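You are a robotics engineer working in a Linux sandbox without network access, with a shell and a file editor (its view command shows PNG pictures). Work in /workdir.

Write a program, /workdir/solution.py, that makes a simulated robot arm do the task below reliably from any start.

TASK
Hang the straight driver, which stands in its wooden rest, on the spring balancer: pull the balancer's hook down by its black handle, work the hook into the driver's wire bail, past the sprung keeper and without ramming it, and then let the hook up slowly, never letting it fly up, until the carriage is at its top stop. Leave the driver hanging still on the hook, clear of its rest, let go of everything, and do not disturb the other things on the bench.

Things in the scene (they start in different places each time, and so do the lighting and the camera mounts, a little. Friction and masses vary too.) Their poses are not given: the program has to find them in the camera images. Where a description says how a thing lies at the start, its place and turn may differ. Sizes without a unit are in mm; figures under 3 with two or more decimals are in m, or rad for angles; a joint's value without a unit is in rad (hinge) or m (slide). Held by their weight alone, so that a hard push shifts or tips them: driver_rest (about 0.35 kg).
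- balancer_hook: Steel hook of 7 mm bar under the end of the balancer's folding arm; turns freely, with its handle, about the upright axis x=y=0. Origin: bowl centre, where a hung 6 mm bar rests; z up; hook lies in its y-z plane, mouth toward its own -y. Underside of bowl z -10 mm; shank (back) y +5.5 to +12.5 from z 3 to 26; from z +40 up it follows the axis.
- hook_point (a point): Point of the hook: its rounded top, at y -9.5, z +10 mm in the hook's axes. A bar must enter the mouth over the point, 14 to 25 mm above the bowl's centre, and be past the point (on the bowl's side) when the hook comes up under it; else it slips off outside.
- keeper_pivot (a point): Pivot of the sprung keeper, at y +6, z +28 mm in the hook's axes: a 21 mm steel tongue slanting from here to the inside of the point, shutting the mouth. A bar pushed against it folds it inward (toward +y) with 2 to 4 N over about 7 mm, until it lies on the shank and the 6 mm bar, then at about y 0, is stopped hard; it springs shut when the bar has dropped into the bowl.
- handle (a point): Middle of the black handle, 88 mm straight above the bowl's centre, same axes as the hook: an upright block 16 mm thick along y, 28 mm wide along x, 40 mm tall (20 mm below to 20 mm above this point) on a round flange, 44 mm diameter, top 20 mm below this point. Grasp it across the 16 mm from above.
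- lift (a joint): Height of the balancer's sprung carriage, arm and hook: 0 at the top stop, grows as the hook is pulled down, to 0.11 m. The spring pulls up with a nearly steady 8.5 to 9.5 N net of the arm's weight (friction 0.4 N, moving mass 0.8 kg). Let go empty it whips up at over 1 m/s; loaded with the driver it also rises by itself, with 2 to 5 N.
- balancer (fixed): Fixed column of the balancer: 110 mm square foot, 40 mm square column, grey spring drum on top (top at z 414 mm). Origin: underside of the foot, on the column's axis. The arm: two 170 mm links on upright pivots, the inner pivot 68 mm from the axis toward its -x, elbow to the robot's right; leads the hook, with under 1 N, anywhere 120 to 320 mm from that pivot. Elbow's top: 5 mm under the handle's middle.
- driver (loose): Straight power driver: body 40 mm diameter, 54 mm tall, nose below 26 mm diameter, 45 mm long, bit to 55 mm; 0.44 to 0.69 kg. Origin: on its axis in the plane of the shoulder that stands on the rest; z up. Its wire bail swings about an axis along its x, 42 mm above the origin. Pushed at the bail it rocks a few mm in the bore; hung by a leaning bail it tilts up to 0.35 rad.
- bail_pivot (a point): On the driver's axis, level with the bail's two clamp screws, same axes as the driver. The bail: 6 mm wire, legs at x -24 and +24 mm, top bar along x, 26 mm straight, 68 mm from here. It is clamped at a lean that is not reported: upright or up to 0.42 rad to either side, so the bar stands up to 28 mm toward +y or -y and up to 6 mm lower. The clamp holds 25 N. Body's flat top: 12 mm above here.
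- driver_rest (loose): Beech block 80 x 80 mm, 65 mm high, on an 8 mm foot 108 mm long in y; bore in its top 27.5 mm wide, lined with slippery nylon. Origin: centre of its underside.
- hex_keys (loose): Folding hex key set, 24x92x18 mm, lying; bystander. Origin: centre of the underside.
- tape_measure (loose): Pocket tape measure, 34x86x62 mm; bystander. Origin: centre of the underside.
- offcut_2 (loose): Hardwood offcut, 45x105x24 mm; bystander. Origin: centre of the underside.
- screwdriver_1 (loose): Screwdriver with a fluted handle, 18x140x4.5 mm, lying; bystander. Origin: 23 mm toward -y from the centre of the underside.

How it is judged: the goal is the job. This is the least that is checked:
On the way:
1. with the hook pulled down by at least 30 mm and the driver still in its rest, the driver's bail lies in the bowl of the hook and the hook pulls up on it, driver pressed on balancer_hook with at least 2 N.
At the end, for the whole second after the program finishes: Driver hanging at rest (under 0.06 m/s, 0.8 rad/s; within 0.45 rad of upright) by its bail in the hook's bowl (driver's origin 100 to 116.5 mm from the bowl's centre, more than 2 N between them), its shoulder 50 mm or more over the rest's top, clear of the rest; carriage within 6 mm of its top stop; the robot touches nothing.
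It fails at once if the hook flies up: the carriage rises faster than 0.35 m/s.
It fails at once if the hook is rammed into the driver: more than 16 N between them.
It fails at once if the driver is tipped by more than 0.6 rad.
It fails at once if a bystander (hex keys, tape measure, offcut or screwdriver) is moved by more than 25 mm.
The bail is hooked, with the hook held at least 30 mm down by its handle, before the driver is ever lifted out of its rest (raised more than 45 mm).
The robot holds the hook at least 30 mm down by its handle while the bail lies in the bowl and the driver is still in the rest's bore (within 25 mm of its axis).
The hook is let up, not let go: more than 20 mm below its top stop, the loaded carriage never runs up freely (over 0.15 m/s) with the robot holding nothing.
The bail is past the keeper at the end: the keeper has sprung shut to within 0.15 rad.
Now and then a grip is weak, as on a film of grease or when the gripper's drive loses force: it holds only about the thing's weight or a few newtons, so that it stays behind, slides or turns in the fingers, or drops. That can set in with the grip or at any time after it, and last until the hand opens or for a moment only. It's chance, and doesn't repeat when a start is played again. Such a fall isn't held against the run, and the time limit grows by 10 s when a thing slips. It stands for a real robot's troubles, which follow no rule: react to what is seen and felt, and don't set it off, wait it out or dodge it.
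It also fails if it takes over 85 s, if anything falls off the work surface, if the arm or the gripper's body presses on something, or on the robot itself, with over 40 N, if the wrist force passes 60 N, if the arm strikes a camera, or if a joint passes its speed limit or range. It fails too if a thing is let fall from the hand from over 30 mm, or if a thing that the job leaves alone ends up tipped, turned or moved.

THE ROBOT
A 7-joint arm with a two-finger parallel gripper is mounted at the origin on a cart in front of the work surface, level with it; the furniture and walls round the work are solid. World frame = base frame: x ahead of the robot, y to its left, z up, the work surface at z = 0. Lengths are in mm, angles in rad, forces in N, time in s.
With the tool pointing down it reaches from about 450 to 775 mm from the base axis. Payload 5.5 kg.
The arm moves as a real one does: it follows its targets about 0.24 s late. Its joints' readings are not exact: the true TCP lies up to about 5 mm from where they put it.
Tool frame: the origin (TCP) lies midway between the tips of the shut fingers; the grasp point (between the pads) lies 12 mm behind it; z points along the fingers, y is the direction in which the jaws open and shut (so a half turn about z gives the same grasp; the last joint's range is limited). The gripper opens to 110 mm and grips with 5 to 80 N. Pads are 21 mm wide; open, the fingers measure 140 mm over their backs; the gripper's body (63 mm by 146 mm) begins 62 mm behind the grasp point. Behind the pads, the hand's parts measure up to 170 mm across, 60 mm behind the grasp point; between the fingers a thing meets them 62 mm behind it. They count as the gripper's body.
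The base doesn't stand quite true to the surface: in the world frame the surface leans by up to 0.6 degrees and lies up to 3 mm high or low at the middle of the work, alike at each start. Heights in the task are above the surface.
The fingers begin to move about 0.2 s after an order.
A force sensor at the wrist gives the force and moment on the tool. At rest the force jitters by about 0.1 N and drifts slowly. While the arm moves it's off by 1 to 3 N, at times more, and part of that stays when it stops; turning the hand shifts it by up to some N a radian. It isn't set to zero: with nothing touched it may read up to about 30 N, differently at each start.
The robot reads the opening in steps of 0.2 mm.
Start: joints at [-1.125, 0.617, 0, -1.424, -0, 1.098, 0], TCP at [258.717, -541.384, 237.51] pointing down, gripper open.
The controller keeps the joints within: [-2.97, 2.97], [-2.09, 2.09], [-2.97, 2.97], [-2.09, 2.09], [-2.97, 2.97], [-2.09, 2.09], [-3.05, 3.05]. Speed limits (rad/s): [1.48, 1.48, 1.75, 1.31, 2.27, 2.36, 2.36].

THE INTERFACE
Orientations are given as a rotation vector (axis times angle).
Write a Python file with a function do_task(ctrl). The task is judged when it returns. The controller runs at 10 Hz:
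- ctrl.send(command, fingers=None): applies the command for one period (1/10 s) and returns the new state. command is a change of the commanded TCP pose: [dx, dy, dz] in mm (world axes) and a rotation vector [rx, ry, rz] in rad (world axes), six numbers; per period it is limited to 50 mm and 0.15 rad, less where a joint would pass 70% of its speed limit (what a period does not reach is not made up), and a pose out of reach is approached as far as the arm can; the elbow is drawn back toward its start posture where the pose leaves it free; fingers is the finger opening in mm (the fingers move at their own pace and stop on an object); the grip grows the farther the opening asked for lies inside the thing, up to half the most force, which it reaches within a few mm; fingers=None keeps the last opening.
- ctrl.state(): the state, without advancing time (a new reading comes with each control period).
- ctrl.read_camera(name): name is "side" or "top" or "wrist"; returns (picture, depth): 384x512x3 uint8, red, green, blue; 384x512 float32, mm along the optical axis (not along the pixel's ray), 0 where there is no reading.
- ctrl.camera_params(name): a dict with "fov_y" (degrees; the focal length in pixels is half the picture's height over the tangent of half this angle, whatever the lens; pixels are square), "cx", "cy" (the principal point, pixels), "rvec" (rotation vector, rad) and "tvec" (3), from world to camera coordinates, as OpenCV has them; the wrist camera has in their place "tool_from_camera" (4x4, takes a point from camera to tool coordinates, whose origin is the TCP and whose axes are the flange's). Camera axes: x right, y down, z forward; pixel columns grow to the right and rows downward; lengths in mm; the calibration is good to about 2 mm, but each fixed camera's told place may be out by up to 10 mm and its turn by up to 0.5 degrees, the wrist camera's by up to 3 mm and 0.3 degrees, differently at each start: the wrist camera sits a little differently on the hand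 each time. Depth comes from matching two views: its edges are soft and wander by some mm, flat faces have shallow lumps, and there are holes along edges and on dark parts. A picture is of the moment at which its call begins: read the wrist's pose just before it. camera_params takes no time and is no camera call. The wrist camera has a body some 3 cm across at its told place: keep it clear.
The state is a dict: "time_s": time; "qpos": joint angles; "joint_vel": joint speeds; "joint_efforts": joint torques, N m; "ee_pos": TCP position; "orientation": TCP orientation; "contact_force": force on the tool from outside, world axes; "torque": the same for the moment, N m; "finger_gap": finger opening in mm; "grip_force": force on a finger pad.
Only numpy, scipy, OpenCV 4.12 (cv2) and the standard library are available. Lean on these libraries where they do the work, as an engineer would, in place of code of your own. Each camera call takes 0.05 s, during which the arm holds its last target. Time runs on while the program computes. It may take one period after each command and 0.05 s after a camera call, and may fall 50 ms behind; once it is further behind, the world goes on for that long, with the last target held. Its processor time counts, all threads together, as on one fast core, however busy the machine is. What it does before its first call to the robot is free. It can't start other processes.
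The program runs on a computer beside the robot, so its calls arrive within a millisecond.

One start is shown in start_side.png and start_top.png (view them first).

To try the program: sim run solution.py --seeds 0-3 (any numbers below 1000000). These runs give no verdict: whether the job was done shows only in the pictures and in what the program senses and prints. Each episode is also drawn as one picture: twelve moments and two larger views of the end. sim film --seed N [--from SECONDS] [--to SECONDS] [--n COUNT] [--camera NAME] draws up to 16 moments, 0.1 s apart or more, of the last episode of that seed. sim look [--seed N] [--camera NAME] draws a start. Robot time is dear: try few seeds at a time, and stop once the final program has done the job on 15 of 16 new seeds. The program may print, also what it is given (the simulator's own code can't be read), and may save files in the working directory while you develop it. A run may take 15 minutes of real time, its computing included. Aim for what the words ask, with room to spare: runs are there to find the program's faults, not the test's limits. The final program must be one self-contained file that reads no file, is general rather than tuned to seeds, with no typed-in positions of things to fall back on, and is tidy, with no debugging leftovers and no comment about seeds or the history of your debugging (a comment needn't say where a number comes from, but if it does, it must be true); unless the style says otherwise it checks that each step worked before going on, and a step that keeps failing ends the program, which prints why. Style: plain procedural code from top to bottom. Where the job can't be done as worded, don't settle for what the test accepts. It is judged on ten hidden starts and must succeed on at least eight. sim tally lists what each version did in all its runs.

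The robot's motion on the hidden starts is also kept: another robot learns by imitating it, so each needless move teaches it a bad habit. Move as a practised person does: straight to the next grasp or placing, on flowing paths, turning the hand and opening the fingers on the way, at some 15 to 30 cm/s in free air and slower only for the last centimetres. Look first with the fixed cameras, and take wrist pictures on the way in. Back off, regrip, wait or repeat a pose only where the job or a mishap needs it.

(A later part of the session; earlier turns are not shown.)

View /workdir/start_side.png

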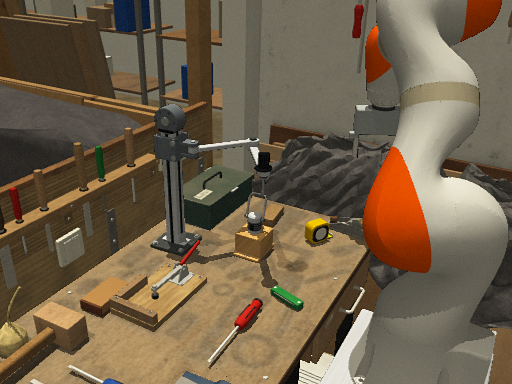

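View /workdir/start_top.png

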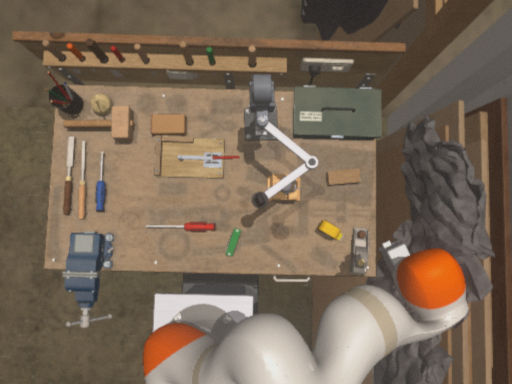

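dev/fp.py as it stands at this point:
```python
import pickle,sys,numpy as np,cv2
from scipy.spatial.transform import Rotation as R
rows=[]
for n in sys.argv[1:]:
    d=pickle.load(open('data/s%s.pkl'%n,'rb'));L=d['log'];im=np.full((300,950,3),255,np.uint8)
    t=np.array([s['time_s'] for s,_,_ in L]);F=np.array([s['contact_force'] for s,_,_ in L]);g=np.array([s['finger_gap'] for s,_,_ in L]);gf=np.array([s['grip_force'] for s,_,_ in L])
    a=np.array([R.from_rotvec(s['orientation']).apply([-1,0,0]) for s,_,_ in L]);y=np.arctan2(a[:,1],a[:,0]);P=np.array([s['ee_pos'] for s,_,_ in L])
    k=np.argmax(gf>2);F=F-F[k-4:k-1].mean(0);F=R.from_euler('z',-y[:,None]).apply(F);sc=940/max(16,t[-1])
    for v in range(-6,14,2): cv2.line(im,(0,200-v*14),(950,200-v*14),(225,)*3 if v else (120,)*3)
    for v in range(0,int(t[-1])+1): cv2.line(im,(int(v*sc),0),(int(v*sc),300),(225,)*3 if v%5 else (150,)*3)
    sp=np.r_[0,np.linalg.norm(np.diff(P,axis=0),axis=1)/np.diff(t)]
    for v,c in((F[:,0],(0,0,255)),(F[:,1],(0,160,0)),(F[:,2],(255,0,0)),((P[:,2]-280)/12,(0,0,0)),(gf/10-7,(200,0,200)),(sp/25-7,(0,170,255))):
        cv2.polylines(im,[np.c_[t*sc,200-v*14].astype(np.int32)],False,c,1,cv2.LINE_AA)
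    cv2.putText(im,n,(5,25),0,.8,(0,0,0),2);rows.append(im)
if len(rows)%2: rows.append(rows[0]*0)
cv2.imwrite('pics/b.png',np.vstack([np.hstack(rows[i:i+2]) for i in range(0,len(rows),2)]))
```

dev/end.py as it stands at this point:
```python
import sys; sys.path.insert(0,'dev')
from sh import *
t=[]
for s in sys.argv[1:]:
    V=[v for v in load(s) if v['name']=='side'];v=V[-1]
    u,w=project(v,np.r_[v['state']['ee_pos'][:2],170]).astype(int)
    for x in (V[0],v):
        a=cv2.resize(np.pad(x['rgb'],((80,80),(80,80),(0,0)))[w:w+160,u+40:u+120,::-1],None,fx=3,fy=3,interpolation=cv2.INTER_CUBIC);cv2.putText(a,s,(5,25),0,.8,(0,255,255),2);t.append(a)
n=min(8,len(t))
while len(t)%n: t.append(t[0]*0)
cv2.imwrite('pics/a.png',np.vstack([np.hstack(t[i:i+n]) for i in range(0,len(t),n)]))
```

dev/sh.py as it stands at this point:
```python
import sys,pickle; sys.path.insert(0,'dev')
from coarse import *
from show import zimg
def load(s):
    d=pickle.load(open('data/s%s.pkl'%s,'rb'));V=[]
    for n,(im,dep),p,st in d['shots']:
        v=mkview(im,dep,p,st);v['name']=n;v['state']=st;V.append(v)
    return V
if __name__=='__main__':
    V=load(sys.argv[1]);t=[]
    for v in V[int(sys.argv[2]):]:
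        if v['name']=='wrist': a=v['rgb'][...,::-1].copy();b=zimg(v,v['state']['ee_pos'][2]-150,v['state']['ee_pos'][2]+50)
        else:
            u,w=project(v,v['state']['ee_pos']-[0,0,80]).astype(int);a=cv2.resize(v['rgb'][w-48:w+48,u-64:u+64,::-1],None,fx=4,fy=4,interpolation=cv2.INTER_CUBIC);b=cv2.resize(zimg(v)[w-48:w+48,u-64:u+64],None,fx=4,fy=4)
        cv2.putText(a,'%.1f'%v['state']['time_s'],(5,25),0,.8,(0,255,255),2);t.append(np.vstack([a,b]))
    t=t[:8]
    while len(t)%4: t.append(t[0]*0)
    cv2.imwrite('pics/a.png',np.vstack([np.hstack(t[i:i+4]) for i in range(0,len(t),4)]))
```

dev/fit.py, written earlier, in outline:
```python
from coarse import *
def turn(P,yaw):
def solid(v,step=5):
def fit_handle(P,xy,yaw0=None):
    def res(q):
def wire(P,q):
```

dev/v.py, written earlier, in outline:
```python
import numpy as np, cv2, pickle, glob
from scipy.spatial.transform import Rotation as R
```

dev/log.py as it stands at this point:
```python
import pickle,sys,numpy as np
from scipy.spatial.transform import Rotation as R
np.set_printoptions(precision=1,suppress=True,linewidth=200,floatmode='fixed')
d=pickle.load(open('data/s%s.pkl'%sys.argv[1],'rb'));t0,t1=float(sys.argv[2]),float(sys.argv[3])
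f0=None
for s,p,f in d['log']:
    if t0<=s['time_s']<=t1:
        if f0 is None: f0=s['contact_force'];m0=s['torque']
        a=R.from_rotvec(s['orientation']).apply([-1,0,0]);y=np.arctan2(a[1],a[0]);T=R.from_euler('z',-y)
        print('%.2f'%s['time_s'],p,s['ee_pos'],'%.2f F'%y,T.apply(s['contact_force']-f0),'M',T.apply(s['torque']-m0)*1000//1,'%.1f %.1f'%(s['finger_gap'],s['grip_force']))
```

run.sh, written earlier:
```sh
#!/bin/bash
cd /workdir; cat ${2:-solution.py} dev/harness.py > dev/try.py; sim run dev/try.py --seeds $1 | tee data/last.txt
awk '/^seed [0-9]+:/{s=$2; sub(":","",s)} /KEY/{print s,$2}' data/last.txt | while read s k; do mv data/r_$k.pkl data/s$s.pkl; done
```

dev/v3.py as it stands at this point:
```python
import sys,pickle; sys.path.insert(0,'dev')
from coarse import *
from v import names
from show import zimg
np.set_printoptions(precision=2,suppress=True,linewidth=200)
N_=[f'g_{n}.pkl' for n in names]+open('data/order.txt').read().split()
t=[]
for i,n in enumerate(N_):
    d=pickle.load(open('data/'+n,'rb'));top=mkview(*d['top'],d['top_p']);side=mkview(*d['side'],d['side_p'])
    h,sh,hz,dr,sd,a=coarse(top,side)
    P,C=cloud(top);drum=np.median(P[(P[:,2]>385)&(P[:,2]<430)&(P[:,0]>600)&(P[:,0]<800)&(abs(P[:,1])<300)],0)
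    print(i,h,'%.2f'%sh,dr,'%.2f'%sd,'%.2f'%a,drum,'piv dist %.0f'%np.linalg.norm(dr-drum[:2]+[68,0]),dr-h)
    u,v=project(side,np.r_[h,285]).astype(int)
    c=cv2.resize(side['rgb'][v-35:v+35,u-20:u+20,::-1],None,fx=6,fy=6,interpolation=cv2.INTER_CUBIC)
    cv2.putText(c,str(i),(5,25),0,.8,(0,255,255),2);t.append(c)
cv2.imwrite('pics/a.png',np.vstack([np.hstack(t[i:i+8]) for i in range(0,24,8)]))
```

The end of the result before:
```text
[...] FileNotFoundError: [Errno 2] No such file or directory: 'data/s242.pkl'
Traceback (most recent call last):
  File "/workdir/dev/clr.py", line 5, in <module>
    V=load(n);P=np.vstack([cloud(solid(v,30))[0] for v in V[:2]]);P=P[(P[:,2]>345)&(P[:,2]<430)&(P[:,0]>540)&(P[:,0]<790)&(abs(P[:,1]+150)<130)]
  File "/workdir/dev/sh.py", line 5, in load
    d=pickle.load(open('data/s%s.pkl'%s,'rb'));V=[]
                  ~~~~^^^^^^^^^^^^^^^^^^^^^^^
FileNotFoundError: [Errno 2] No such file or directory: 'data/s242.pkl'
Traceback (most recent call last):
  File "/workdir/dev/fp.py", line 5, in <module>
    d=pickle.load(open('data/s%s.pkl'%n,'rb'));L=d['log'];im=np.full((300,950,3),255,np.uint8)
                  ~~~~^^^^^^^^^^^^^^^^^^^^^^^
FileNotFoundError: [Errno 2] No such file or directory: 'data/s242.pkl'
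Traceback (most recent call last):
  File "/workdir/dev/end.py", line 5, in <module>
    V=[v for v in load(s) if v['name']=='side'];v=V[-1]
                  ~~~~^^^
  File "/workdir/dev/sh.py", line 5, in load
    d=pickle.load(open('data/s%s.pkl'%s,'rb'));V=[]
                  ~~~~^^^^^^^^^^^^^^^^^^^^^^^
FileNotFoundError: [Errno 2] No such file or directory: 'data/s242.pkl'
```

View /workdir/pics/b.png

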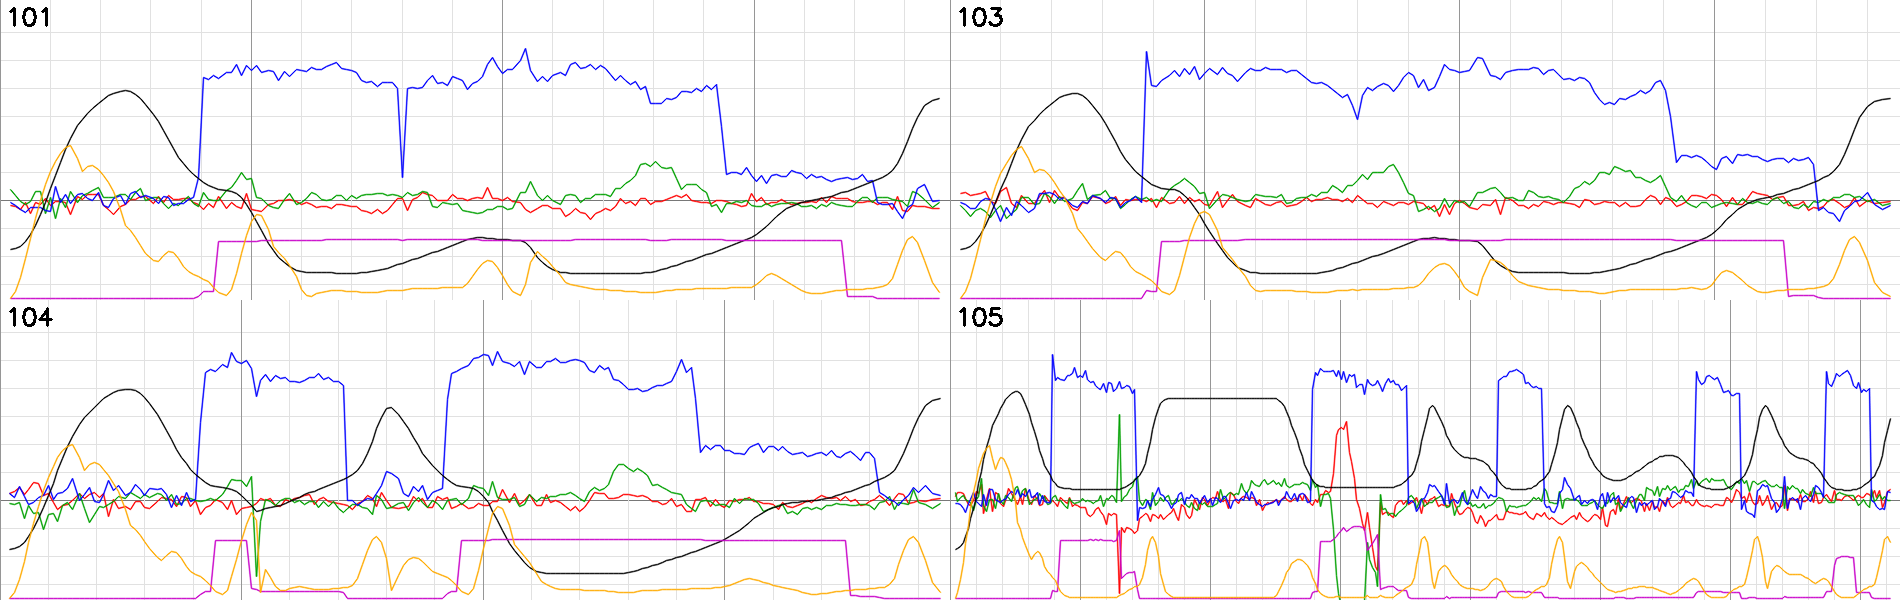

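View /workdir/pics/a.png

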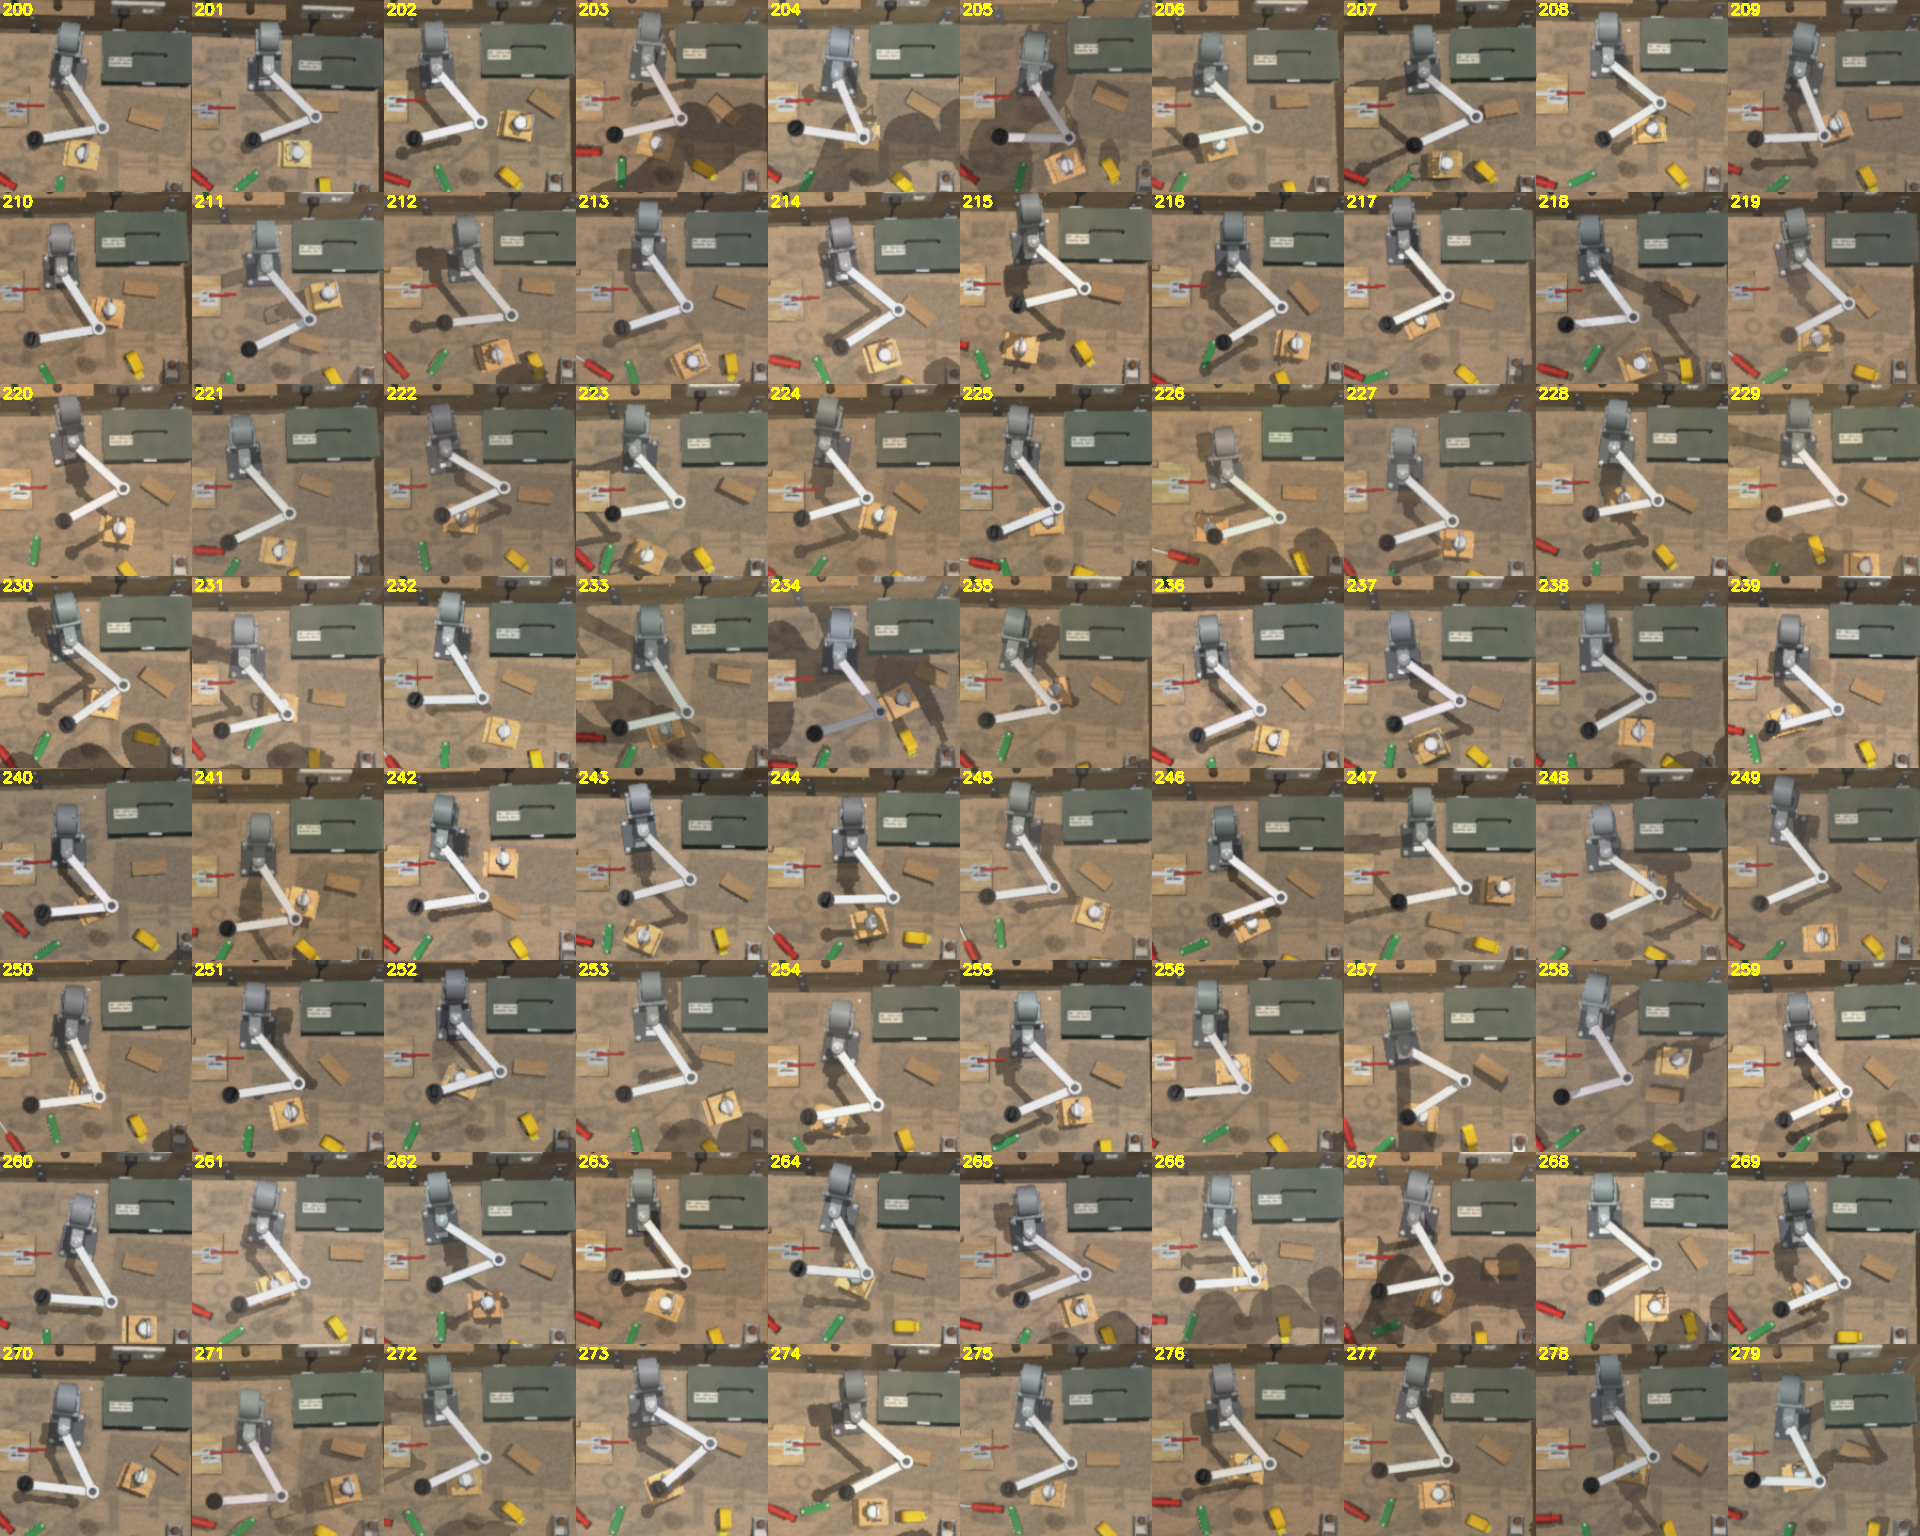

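```bash
cd /workdir; sim film --seed 242 --from 4.6 --to 6.1 --n 6 --camera top; sim film --seed 242 --from 4.6 --to 6.1 --n 6 --camera side; ls -t pics | head -4;  S="226 239 254 257 256 228 260"; python3 dev/fp.py $S; python3 dev/end.py $S; cp $(ls -t pics/film_*_242.png | head -1) pics/c.png; cp $(ls -t pics/part_*_242.png | head -1) pics/d.png; cp $(ls -t pics/part_*_242.png | tail -1) pics/e.png
```

View /workdir/pics/c.png

View /workdir/pics/d.png

View /workdir/pics/b.png

```text
picture: /workdir/pics/part_1_242.png
picture: /workdir/pics/part_2_242.png
part_2_242.png
part_1_242.png
film_56_260.png
film_55_242.png
```

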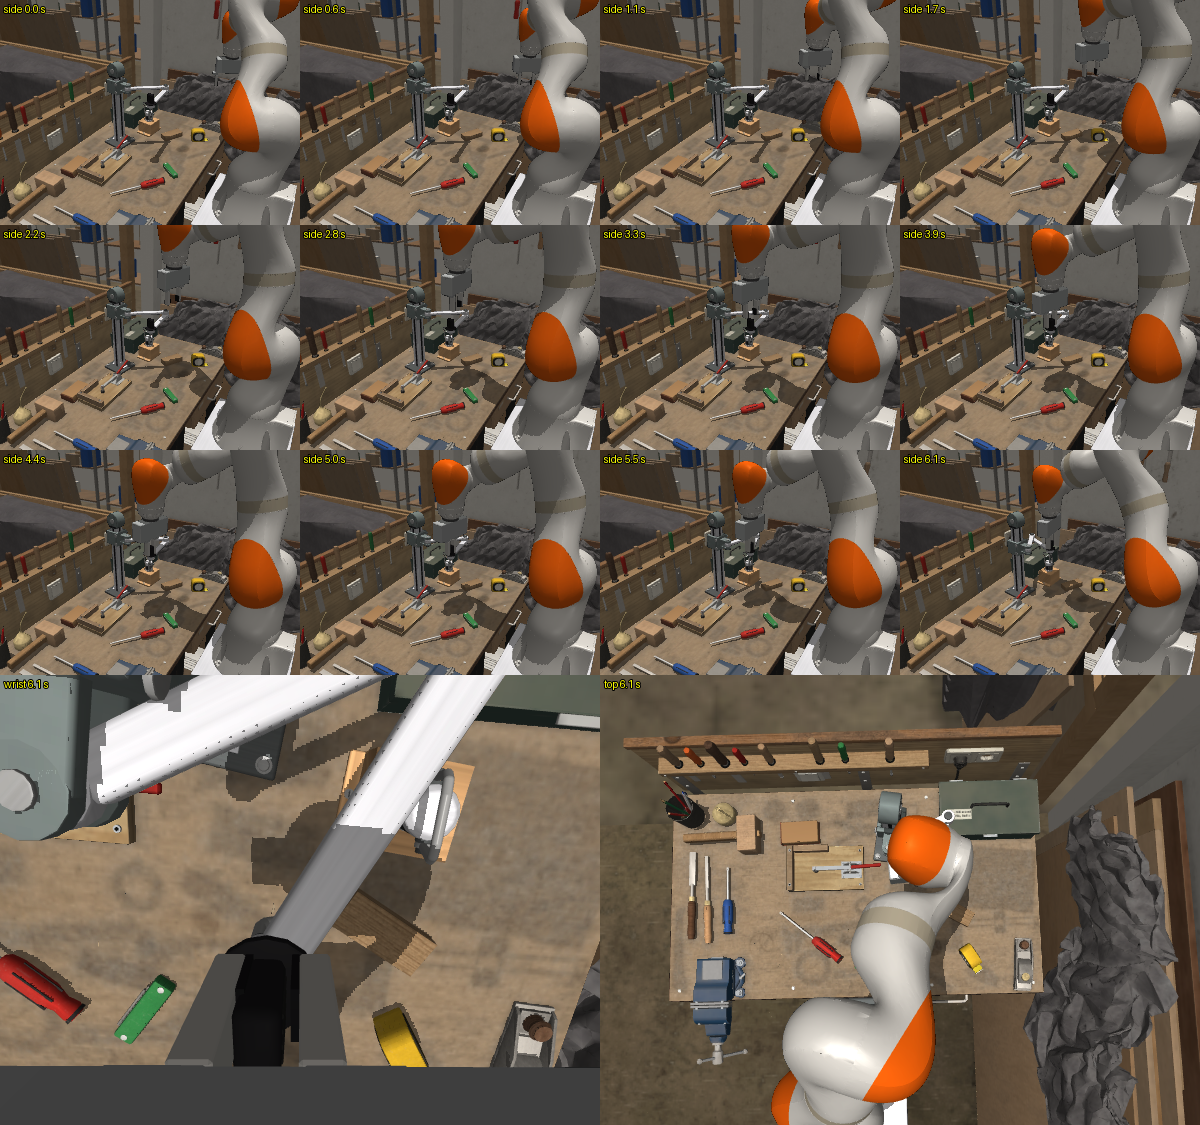

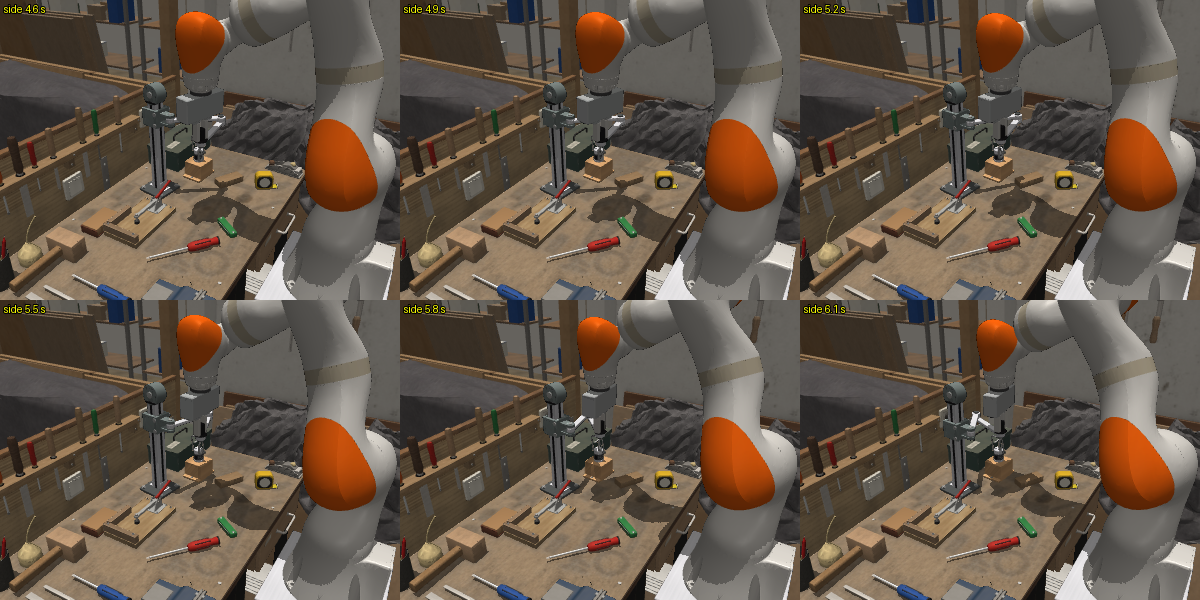

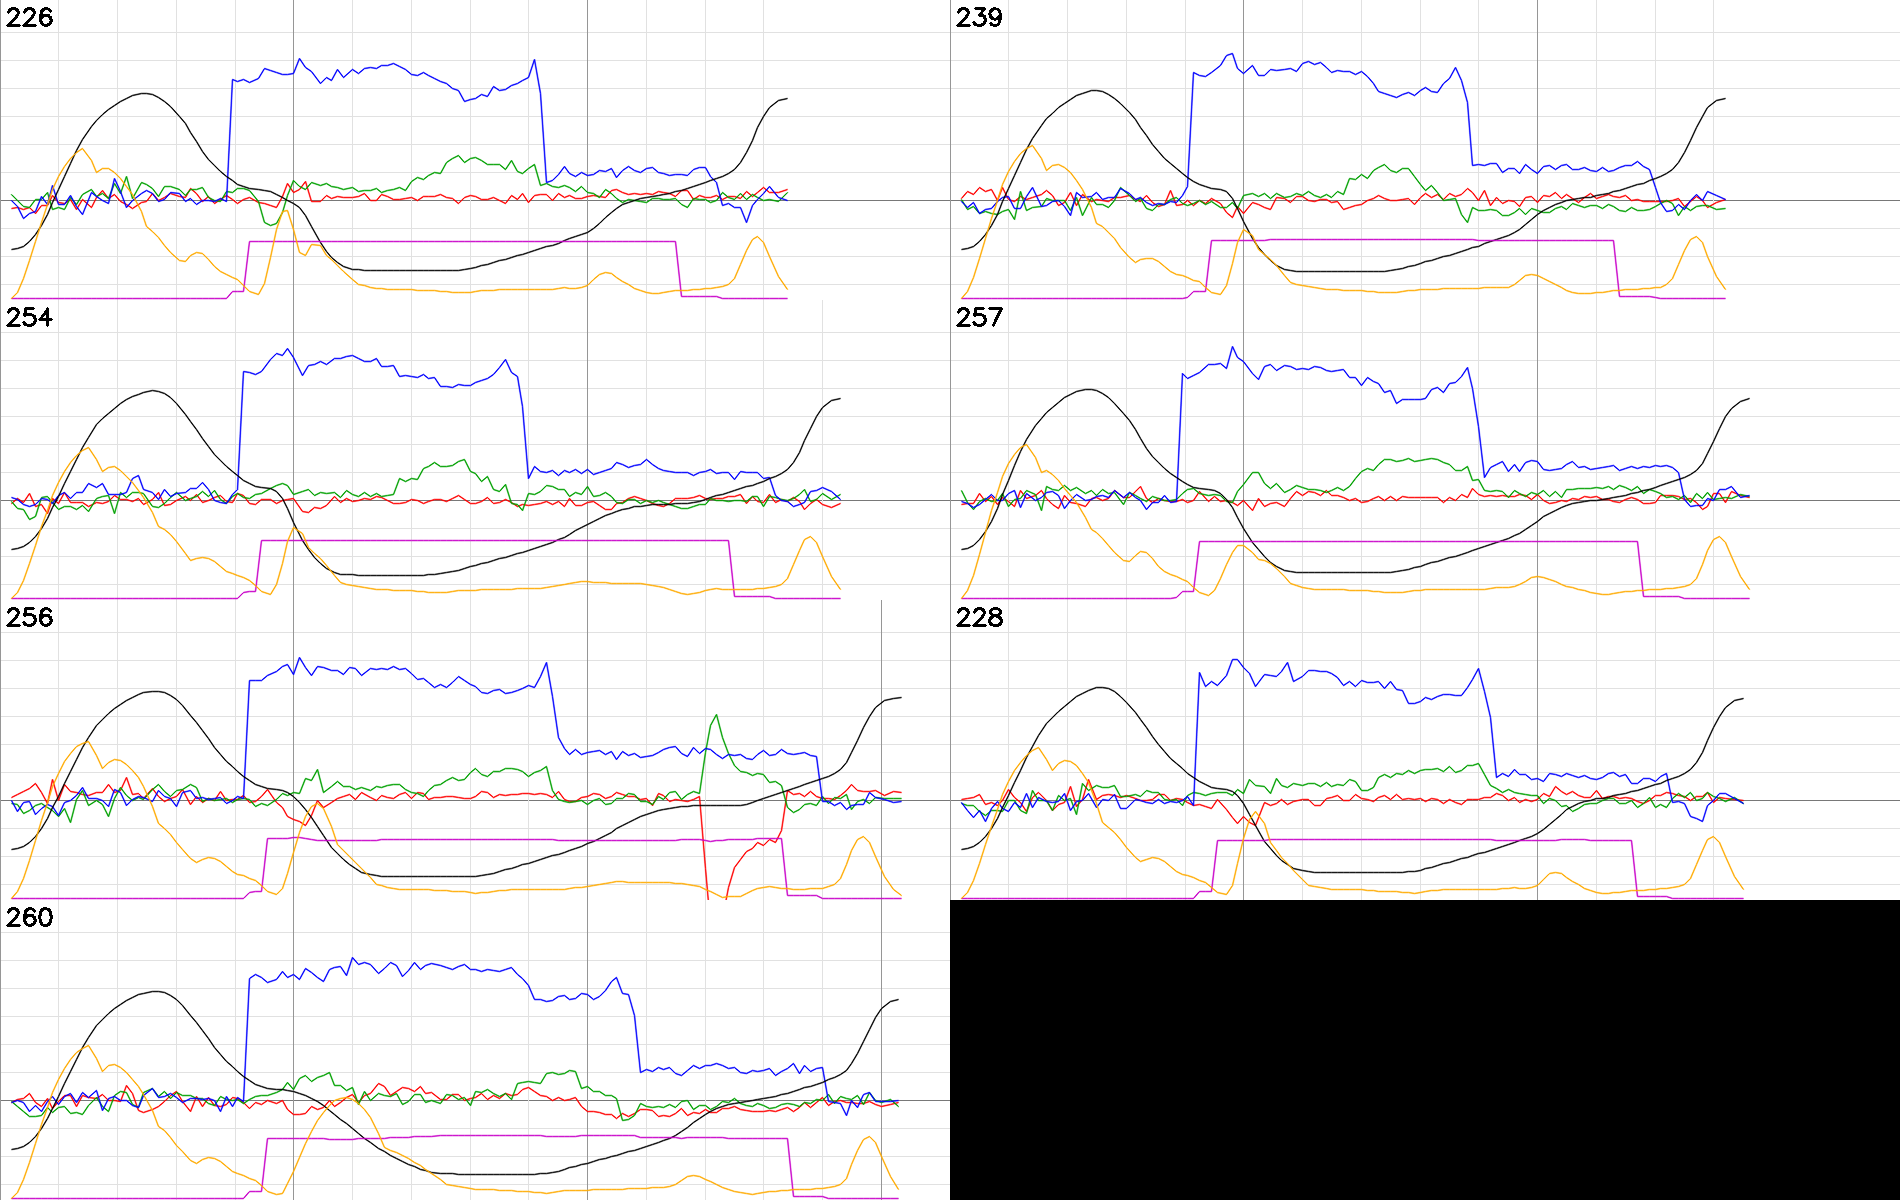

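```bash
cd /workdir; cat > dev/bal.py <<'E'
import sys,pickle; sys.path.insert(0,'dev')
from sh import *
from fit import solid
t=[]
for n in sys.argv[1:]:
    V=load(n);row=[]
    for v in V[:2]:
        P,C=cloud(solid(v,40));k=(P[:,2]>250)&(P[:,2]<430)&(P[:,0]>380)&(P[:,0]<780)&(abs(P[:,1]+160)<160);P=P[k]
        im=np.full((720,480,3),255,np.uint8);col=cv2.applyColorMap(np.clip((P[:,2:]-270)/150*255,0,255).astype(np.uint8),cv2.COLORMAP_TURBO)[:,0]
        for i in np.argsort(P[:,2]): cv2.circle(im,(int((-40-P[i,1])*1.8),int((780-P[i,0])*1.8)),2,tuple(int(x) for x in col[i]),-1)
        row.append(im)
    t.append(np.vstack(row))
cv2.imwrite('pics/a.png',np.hstack(t))
E
python3 dev/bal.py 256 19 20 102
```

View /workdir/pics/a.png

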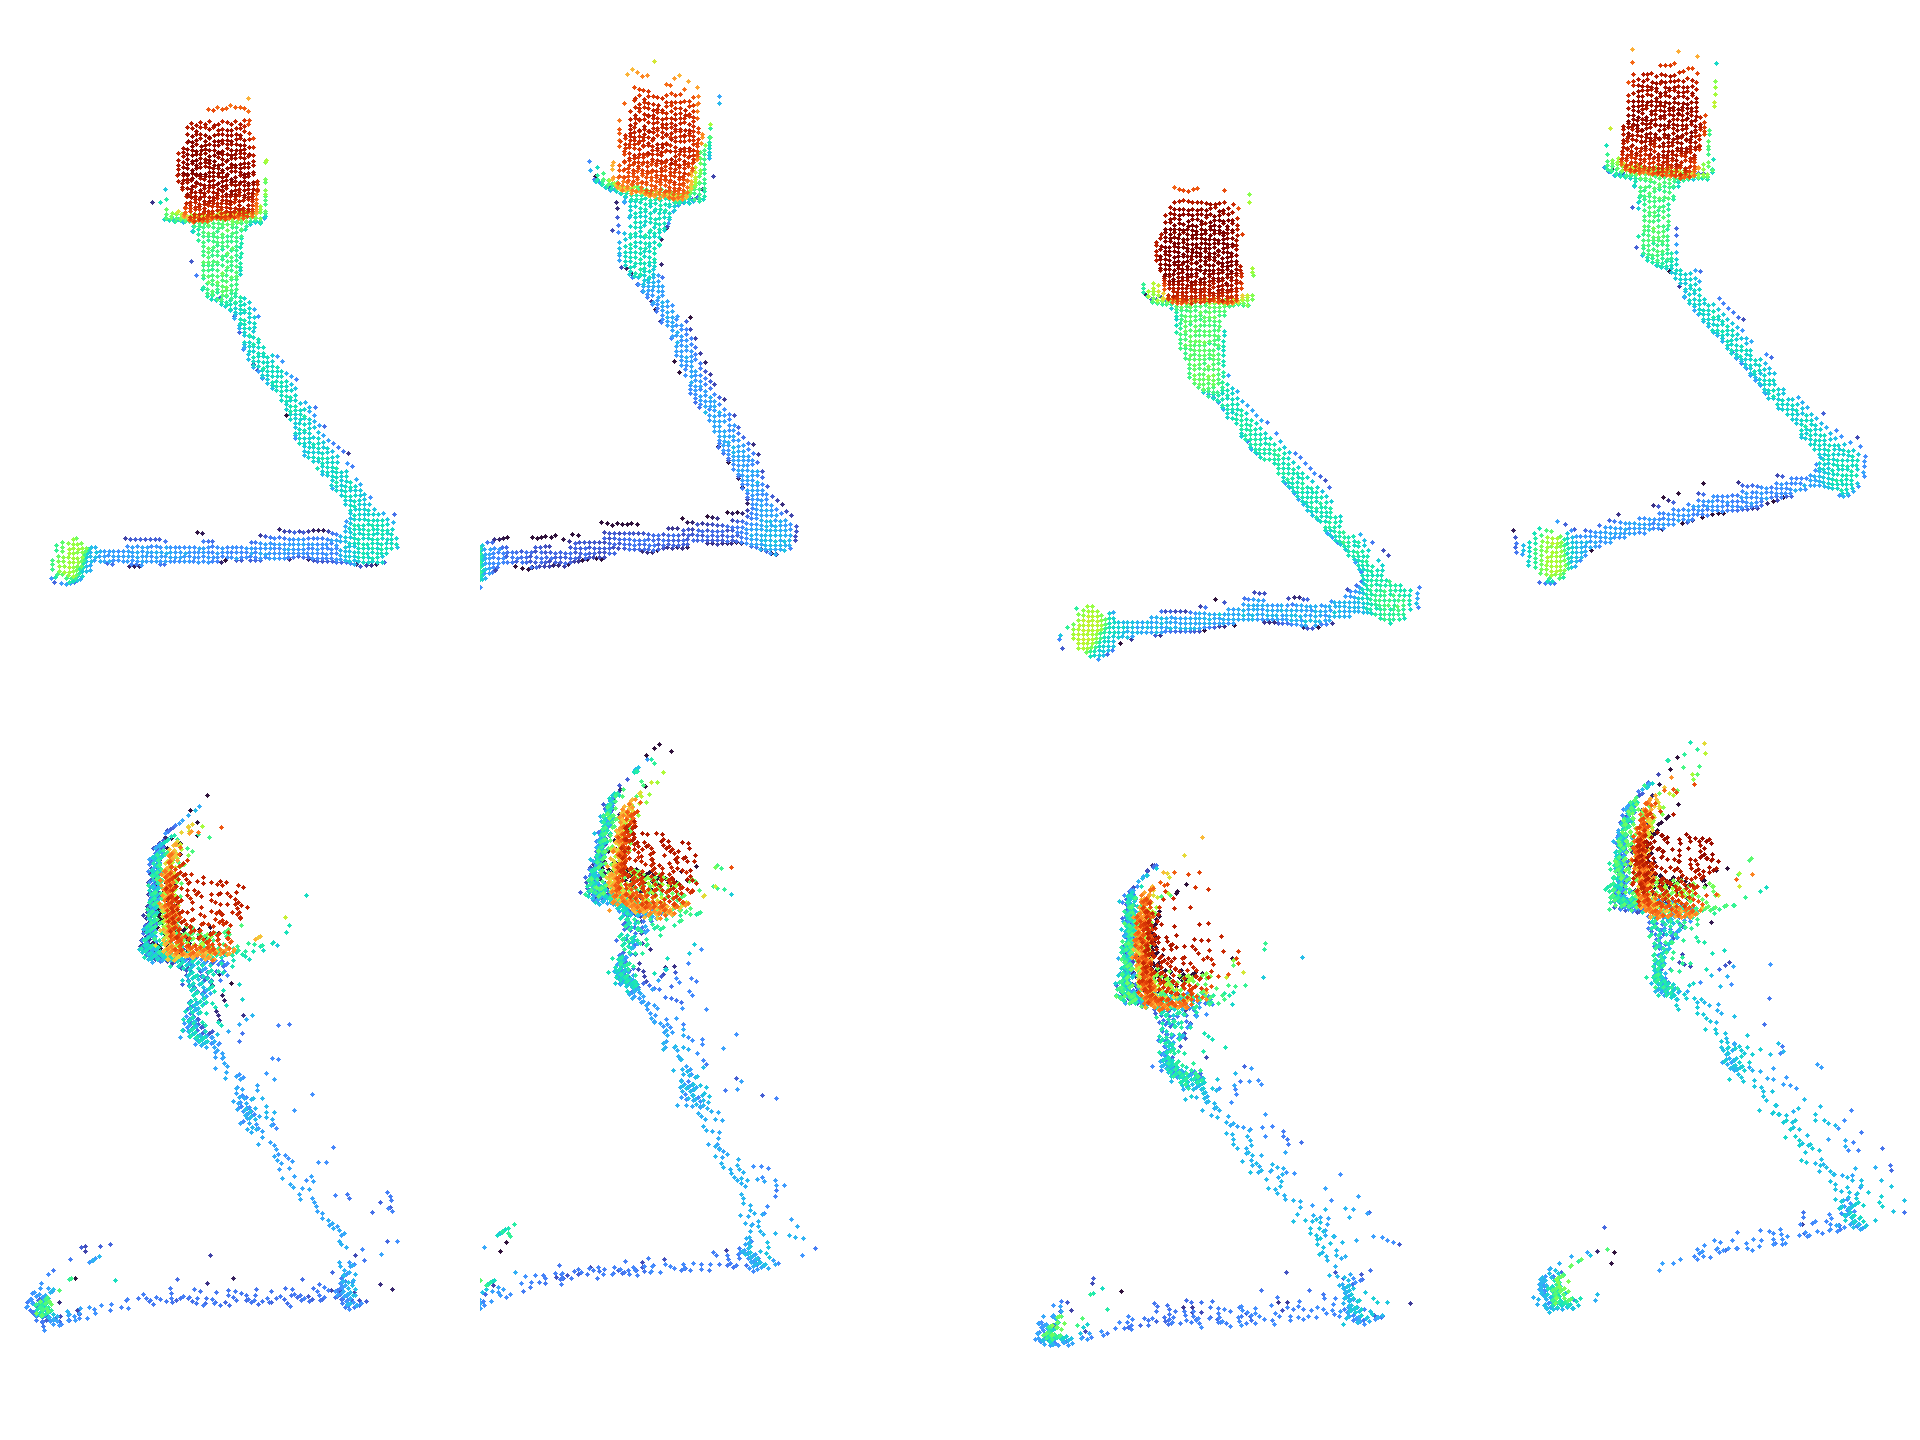

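```bash
cd /workdir; cat > dev/balfit.py <<'E'

def heading(angle):
    return np.array([np.cos(angle), np.sin(angle)])

def off_segment(points, a, b):
    along = np.clip((points - a) @ (b - a) / np.sum((b - a) ** 2), 0, 1)
    return np.linalg.norm(points - a - along[:, None] * (b - a), axis=1)

def elbow_of(pivot, hook):
    reach = hook[:2] - pivot
    return pivot + 170 * heading(np.arctan2(reach[1], reach[0]) + np.arccos(min(np.linalg.norm(reach) / 340, 1)))

def fit_balancer(points, handle):
    points = points[(points[:, 2] > 270) & (radius(points, handle) < 400)]
    drum = points[points[:, 2] > 392]
    axis = np.median(drum[:, :2], axis=0)
    axis = drum[radius(drum, axis) < 45, :2].mean(axis=0)
    knob = points[(radius(points, handle) < 25) & (points[:, 2] > 322), :2].mean(axis=0)
    bars = points[(points[:, 2] < 350) & (radius(points, axis) > 42) & (radius(points, (axis + knob) / 2) < 200), :2]
    def misfit(q):
        pivot = axis - 68 * heading(q[0]); hook = q[1:]
        elbow = elbow_of(pivot, hook)
        return np.r_[np.min([off_segment(bars, axis, pivot), off_segment(bars, pivot, elbow), off_segment(bars, elbow, hook)], axis=0), 3 * (hook - knob)]
    f = least_squares(misfit, np.r_[0, knob], loss="cauchy", f_scale=12, x_scale=[0.02, 1, 1])
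    return axis, f.x[0], f.x[1:]

def top_cloud(ctrl):
    points, shade = take_cloud(ctrl, "top")
    points = points[((points > np.r_[MAP_LOW, -30]) & (points < np.r_[MAP_HIGH, 430])).all(axis=1)]
    return points - UP * np.median(points[points[:, 2] < 15, 2])

def shoulder(pivot, psi, hook):
    e = elbow_of(pivot, hook) - pivot
    return np.arctan2(-e[1], -e[0]) % (2*np.pi) - psi
E
cat > dev/probe.py <<'E'

def do_task(ctrl):
    flange, driver = survey(ctrl)
    axis, psi, knob = fit_balancer(top_cloud(ctrl), flange)
    arm = start_arm(ctrl)
    job = SimpleNamespace(flange=flange, handle_yaw=0.0, held=np.zeros(3), side=1, driver=driver, driver_views=[], bail=None, empty_pull=0.0)
    reach_handle(arm, job); grasp_handle(arm, job)
    off = arm.pos[:2] - knob; pivot = axis + off - 68 * heading(psi); z = arm.pos[2]
    print('axis', axis, 'psi', psi, 'off', off, 'pivot', pivot, 'driver', driver, 'sh', shoulder(pivot, psi, driver[:2]+off))
    def at(th, d): return np.r_[pivot - d * heading(psi + th - np.arccos(d / 340)), z]
    def probe(a, b, name):
        glide(arm, a, 100, yaw=-0.4); hold(arm, 3); g = force_guard(arm, 4); n = int(np.linalg.norm(b - a) / 1.2)
        for i in range(n):
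            step(arm, a + (b - a) * i / n, arm.yaw)
            if g(): break
        p = arm.state['ee_pos']; print(name, 'blocked' if i < n - 1 else 'free', p, 'd %.0f shoulder %.3f' % (np.linalg.norm(p[:2] - pivot), shoulder(pivot, psi, p)), arm.state['time_s'])
        halt(arm); glide(arm, a, 60)
    probe(at(1.9, 140), at(2.6, 140), 'sh140')
    probe(at(2.0, 220), at(2.5, 220), 'sh220')
    probe(at(1.1, 310), at(0.7, 339.9)+np.r_[-4*heading(psi+.68),0], 'far')
    probe(at(1.75, 85), at(1.75, 35), 'near')
    let_go(arm, job)
E
cat solution.py dev/balfit.py dev/probe.py > dev/s2.py; dev/run.sh 242 dev/s2.py;
cat > dev/dist.py <<'E'
import sys,pickle; sys.path.insert(0,'dev');sys.argv=['','none'] 
exec(open('solution.py').read()+open('dev/balfit.py').read())
from v import names
np.set_printoptions(precision=0,suppress=True)
class C:
    def __init__(s,d): s.d=d
    def state(s): return None
    def camera_params(s,n): return s.d[n+'_p']
    def read_camera(s,n): return s.d[n]
D=[(i,pickle.load(open('data/'+n,'rb'))) for i,n in enumerate([f'g_{n}.pkl' for n in names]+open('data/order.txt').read().split())]
for n in (256,242,228,260):
    sh=pickle.load(open(f'data/s{n}.pkl','rb'))['shots'];D.append((n,{**{x[0]:x[1] for x in sh[:2]},**{x[0]+'_p':x[2] for x in sh[:2]}}))
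for i,d in D:
    c=C(d);f,dr=survey(c);axis,psi,knob=fit_balancer(top_cloud(c),f);p=axis-68*heading(psi)
    print(i,axis,'psi %.2f'%psi,knob-f[:2],'handle d %.0f sh %.2f'%(np.linalg.norm(knob-p),shoulder(p,psi,knob)),'driver',dr[:2],'d %.0f sh %.2f'%(np.linalg.norm(dr[:2]-p),shoulder(p,psi,dr)))
E
python3 dev/dist.py; python3 dev/log.py 256 11.6 12.6 | cut -c1-120
```

```text
seed 242: ran (35.95 s)
  peaks (forces smoothed over 0.04 s; joint_speed as a share of its limit): {'wrist_N': 28.5, 'joint_speed': 0.32}
  printed:
    axis [ 656.47 -139.36] psi -0.23034972714685314 off [2.66 1.31] pivot [ 592.92 -122.52] driver [ 593.5 -300.5  119. ] sh 2.843768399618792
    sh140 blocked [ 516.04 -229.81  290.54] d 132 shoulder 2.351 11.45
    sh220 blocked [ 510.4  -319.1   290.67] d 213 shoulder 2.297 19.35
    far blocked [ 295.74 -264.82  290.69] d 329 shoulder 0.926 24.45
    near free [ 554.24 -125.64  290.68] d 39 shoulder 1.767 31.95
    KEY 357491
seed 242 drawn, picture: /workdir/pics/film_57_242.png
1 run
0 [ 693. -156.] psi -0.25 [ 6. -6.] handle d 200 sh 0.92 driver [ 570. -258.] d 132 sh 2.55
1 [ 673. -158.] psi 0.16 [3. 0.] handle d 172 sh 0.68 driver [ 446. -348.] d 240 sh 1.47
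2 [ 698. -182.] psi -0.12 [ 0. -7.] handle d 188 sh 0.72 driver [ 458. -196.] d 173 sh 1.28
3 [ 698. -142.] psi 0.04 [  4. -16.] handle d 173 sh 0.56 driver [ 404. -256.] d 251 sh 1.16
4 [724. -95.] psi -0.21 [-4.  1.] handle d 168 sh 0.82 driver [ 432. -280.] d 301 sh 1.42
5 [ 694. -145.] psi -0.10 [ 2. -2.] handle d 168 sh 0.56 driver [ 422. -240.] d 228 sh 1.40
6 [ 709. -182.] psi -0.07 [  5. -12.] handle d 182 sh 0.97 driver [ 456. -240.] d 196 sh 1.35
7 [ 700. -188.] psi -0.17 [-0. -9.] handle d 193 sh 0.74 driver [ 494. -214.] d 144 sh 1.56
8 [ 632. -167.] psi 0.11 [1. 3.] handle d 168 sh 0.88 driver [ 414. -366.] d 244 sh 1.56
9 [ 730. -179.] psi 0.14 [ 6. -3.] handle d 199 sh 0.78 driver [ 510. -310.] d 195 sh 1.49
10 [ 706. -170.] psi -0.20 [  0. -15.] handle d 153 sh 0.79 driver [ 530. -172.] d 110 sh 1.58
11 [ 660. -174.] psi -0.19 [-5. -6.] handle d 199 sh 0.59 driver [ 318. -280.] d 300 sh 1.09
12 [ 663. -137.] psi -0.16 [-3. -5.] handle d 160 sh 0.70 driver [ 398. -286.] d 253 sh 1.56
13 [ 723. -142.] psi -0.13 [14. -2.] handle d 198 sh 0.61 driver [ 386. -306.] d 320 sh 1.05
14 [ 682. -135.] psi 0.15 [-5.  1.] handle d 180 sh 0.77 driver [ 450. -208.] d 176 sh 1.24
15 [ 698. -164.] psi -0.23 [ 7. -6.] handle d 156 sh 0.82 driver [ 438. -246.] d 218 sh 1.57
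16 [ 639. -195.] psi -0.10 [-3. -5.] handle d 148 sh 0.83 driver [ 434. -222.] d 141 sh 1.49
17 [ 643. -142.] psi -0.06 [-3. -0.] handle d 171 sh 0.60 driver [ 480. -244.] d 143 sh 2.03
18 [ 659. -165.] psi -0.19 [ 4. -5.] handle d 178 sh 0.96 driver [ 398. -198.] d 199 sh 1.37
19 [ 699. -140.] psi -0.18 [ 1. -1.] handle d 186 sh 0.67 driver [ 566. -190.] d 90 sh 2.24
20 [ 638. -174.] psi 0.00 [-3. -8.] handle d 150 sh 0.72 driver [ 512. -234.] d 84 sh 2.14
21 [ 699. -157.] psi -0.22 [13.  4.] handle d 201 sh 0.85 driver [ 438. -156.] d 195 sh 1.26
22 [ 692. -138.] psi 0.06 [ 0. -2.] handle d 201 sh 0.72 driver [ 528. -424.] d 297 sh 1.69
23 [ 689. -162.] psi -0.17 [-2. -6.] handle d 200 sh 0.79 driver [ 530. -258.] d 141 sh 2.18
256 [ 683. -161.] psi 0.02 [ 12. -10.] handle d 164 sh 0.56 driver [ 552. -226.] d 90 sh 2.06
242 [ 658. -138.] psi -0.19 [-4.  0.] handle d 164 sh 0.86 driver [ 594. -300.] d 175 sh 2.80
228 [ 695. -187.] psi -0.12 [ 0. -3.] handle d 168 sh 0.86 driver [ 536. -208.] d 96 sh 1.71
260 [ 636. -181.] psi -0.17 [-4.  2.] handle d 154 sh 0.74 driver [ 366. -372.] d 287 sh 1.52
11.60 [ 559.0 -235.3  275.0] [ 558.3 -229.7  274.2] 0.14 F [0.0 0.0 0.0] M [0.0 0.0 0.0] 16.0 41.5
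11.70 [ 559.3 -237.3  275.1] [ 558.6 -232.1  274.6] 0.14 F [-0.1  0.4 -0.2] M [-11.0   3.0  -7.0] 16.0 41.5
11.80 [ 559.5 -238.9  275.2] [ 558.9 -234.3  274.9] 0.14 F [0.1 0.6 0.4] M [ 10.0   8.0 -25.0] 16.0 41.5
11.90 [ 559.7 -240.1  275.3] [ 559.1 -236.2  275.1] 0.14 F [ 0.3  0.4 -0.0] M [ 13.0   3.0 -22.0] 16.0 41.5
12.00 [ 559.8 -240.9  275.4] [ 559.1 -237.8  275.2] 0.14 F [-4.8  3.4  0.3] M [477.0 878.0 -20.0] 16.0 40.9
12.10 [ 559.8 -241.2  275.7] [ 559.0 -238.9  275.2] 0.14 F [-8.9  5.3  0.3] M [ 830.0 1612.0  -24.0] 16.0 40.1
12.20 [ 559.0 -238.9  275.2] [ 558.8 -239.6  275.2] 0.14 F [-10.7   6.1  -0.1] M [ 929.0 1912.0  -23.0] 16.0 40.9
12.30 [ 559.0 -238.9  275.2] [ 558.8 -239.5  275.2] 0.14 F [-8.4  4.5 -0.4] M [ 595.0 1446.0  -41.0] 16.0 41.1
12.40 [ 559.0 -238.9  275.2] [ 558.7 -239.2  275.2] 0.14 F [-6.2  3.3 -0.1] M [ 411.0 1045.0  -45.0] 16.0 41.5
12.50 [ 559.0 -238.9  276.1] [ 558.7 -239.0  275.3] 0.14 F [-4.7  2.5 -0.2] M [290.0 805.0 -46.0] 16.0 41.8
12.60 [ 559.0 -238.9  277.6] [ 558.7 -238.9  275.6] 0.14 F [-4.2  2.0 -0.1] M [258.0 727.0 -27.0] 16.0 42.0
```

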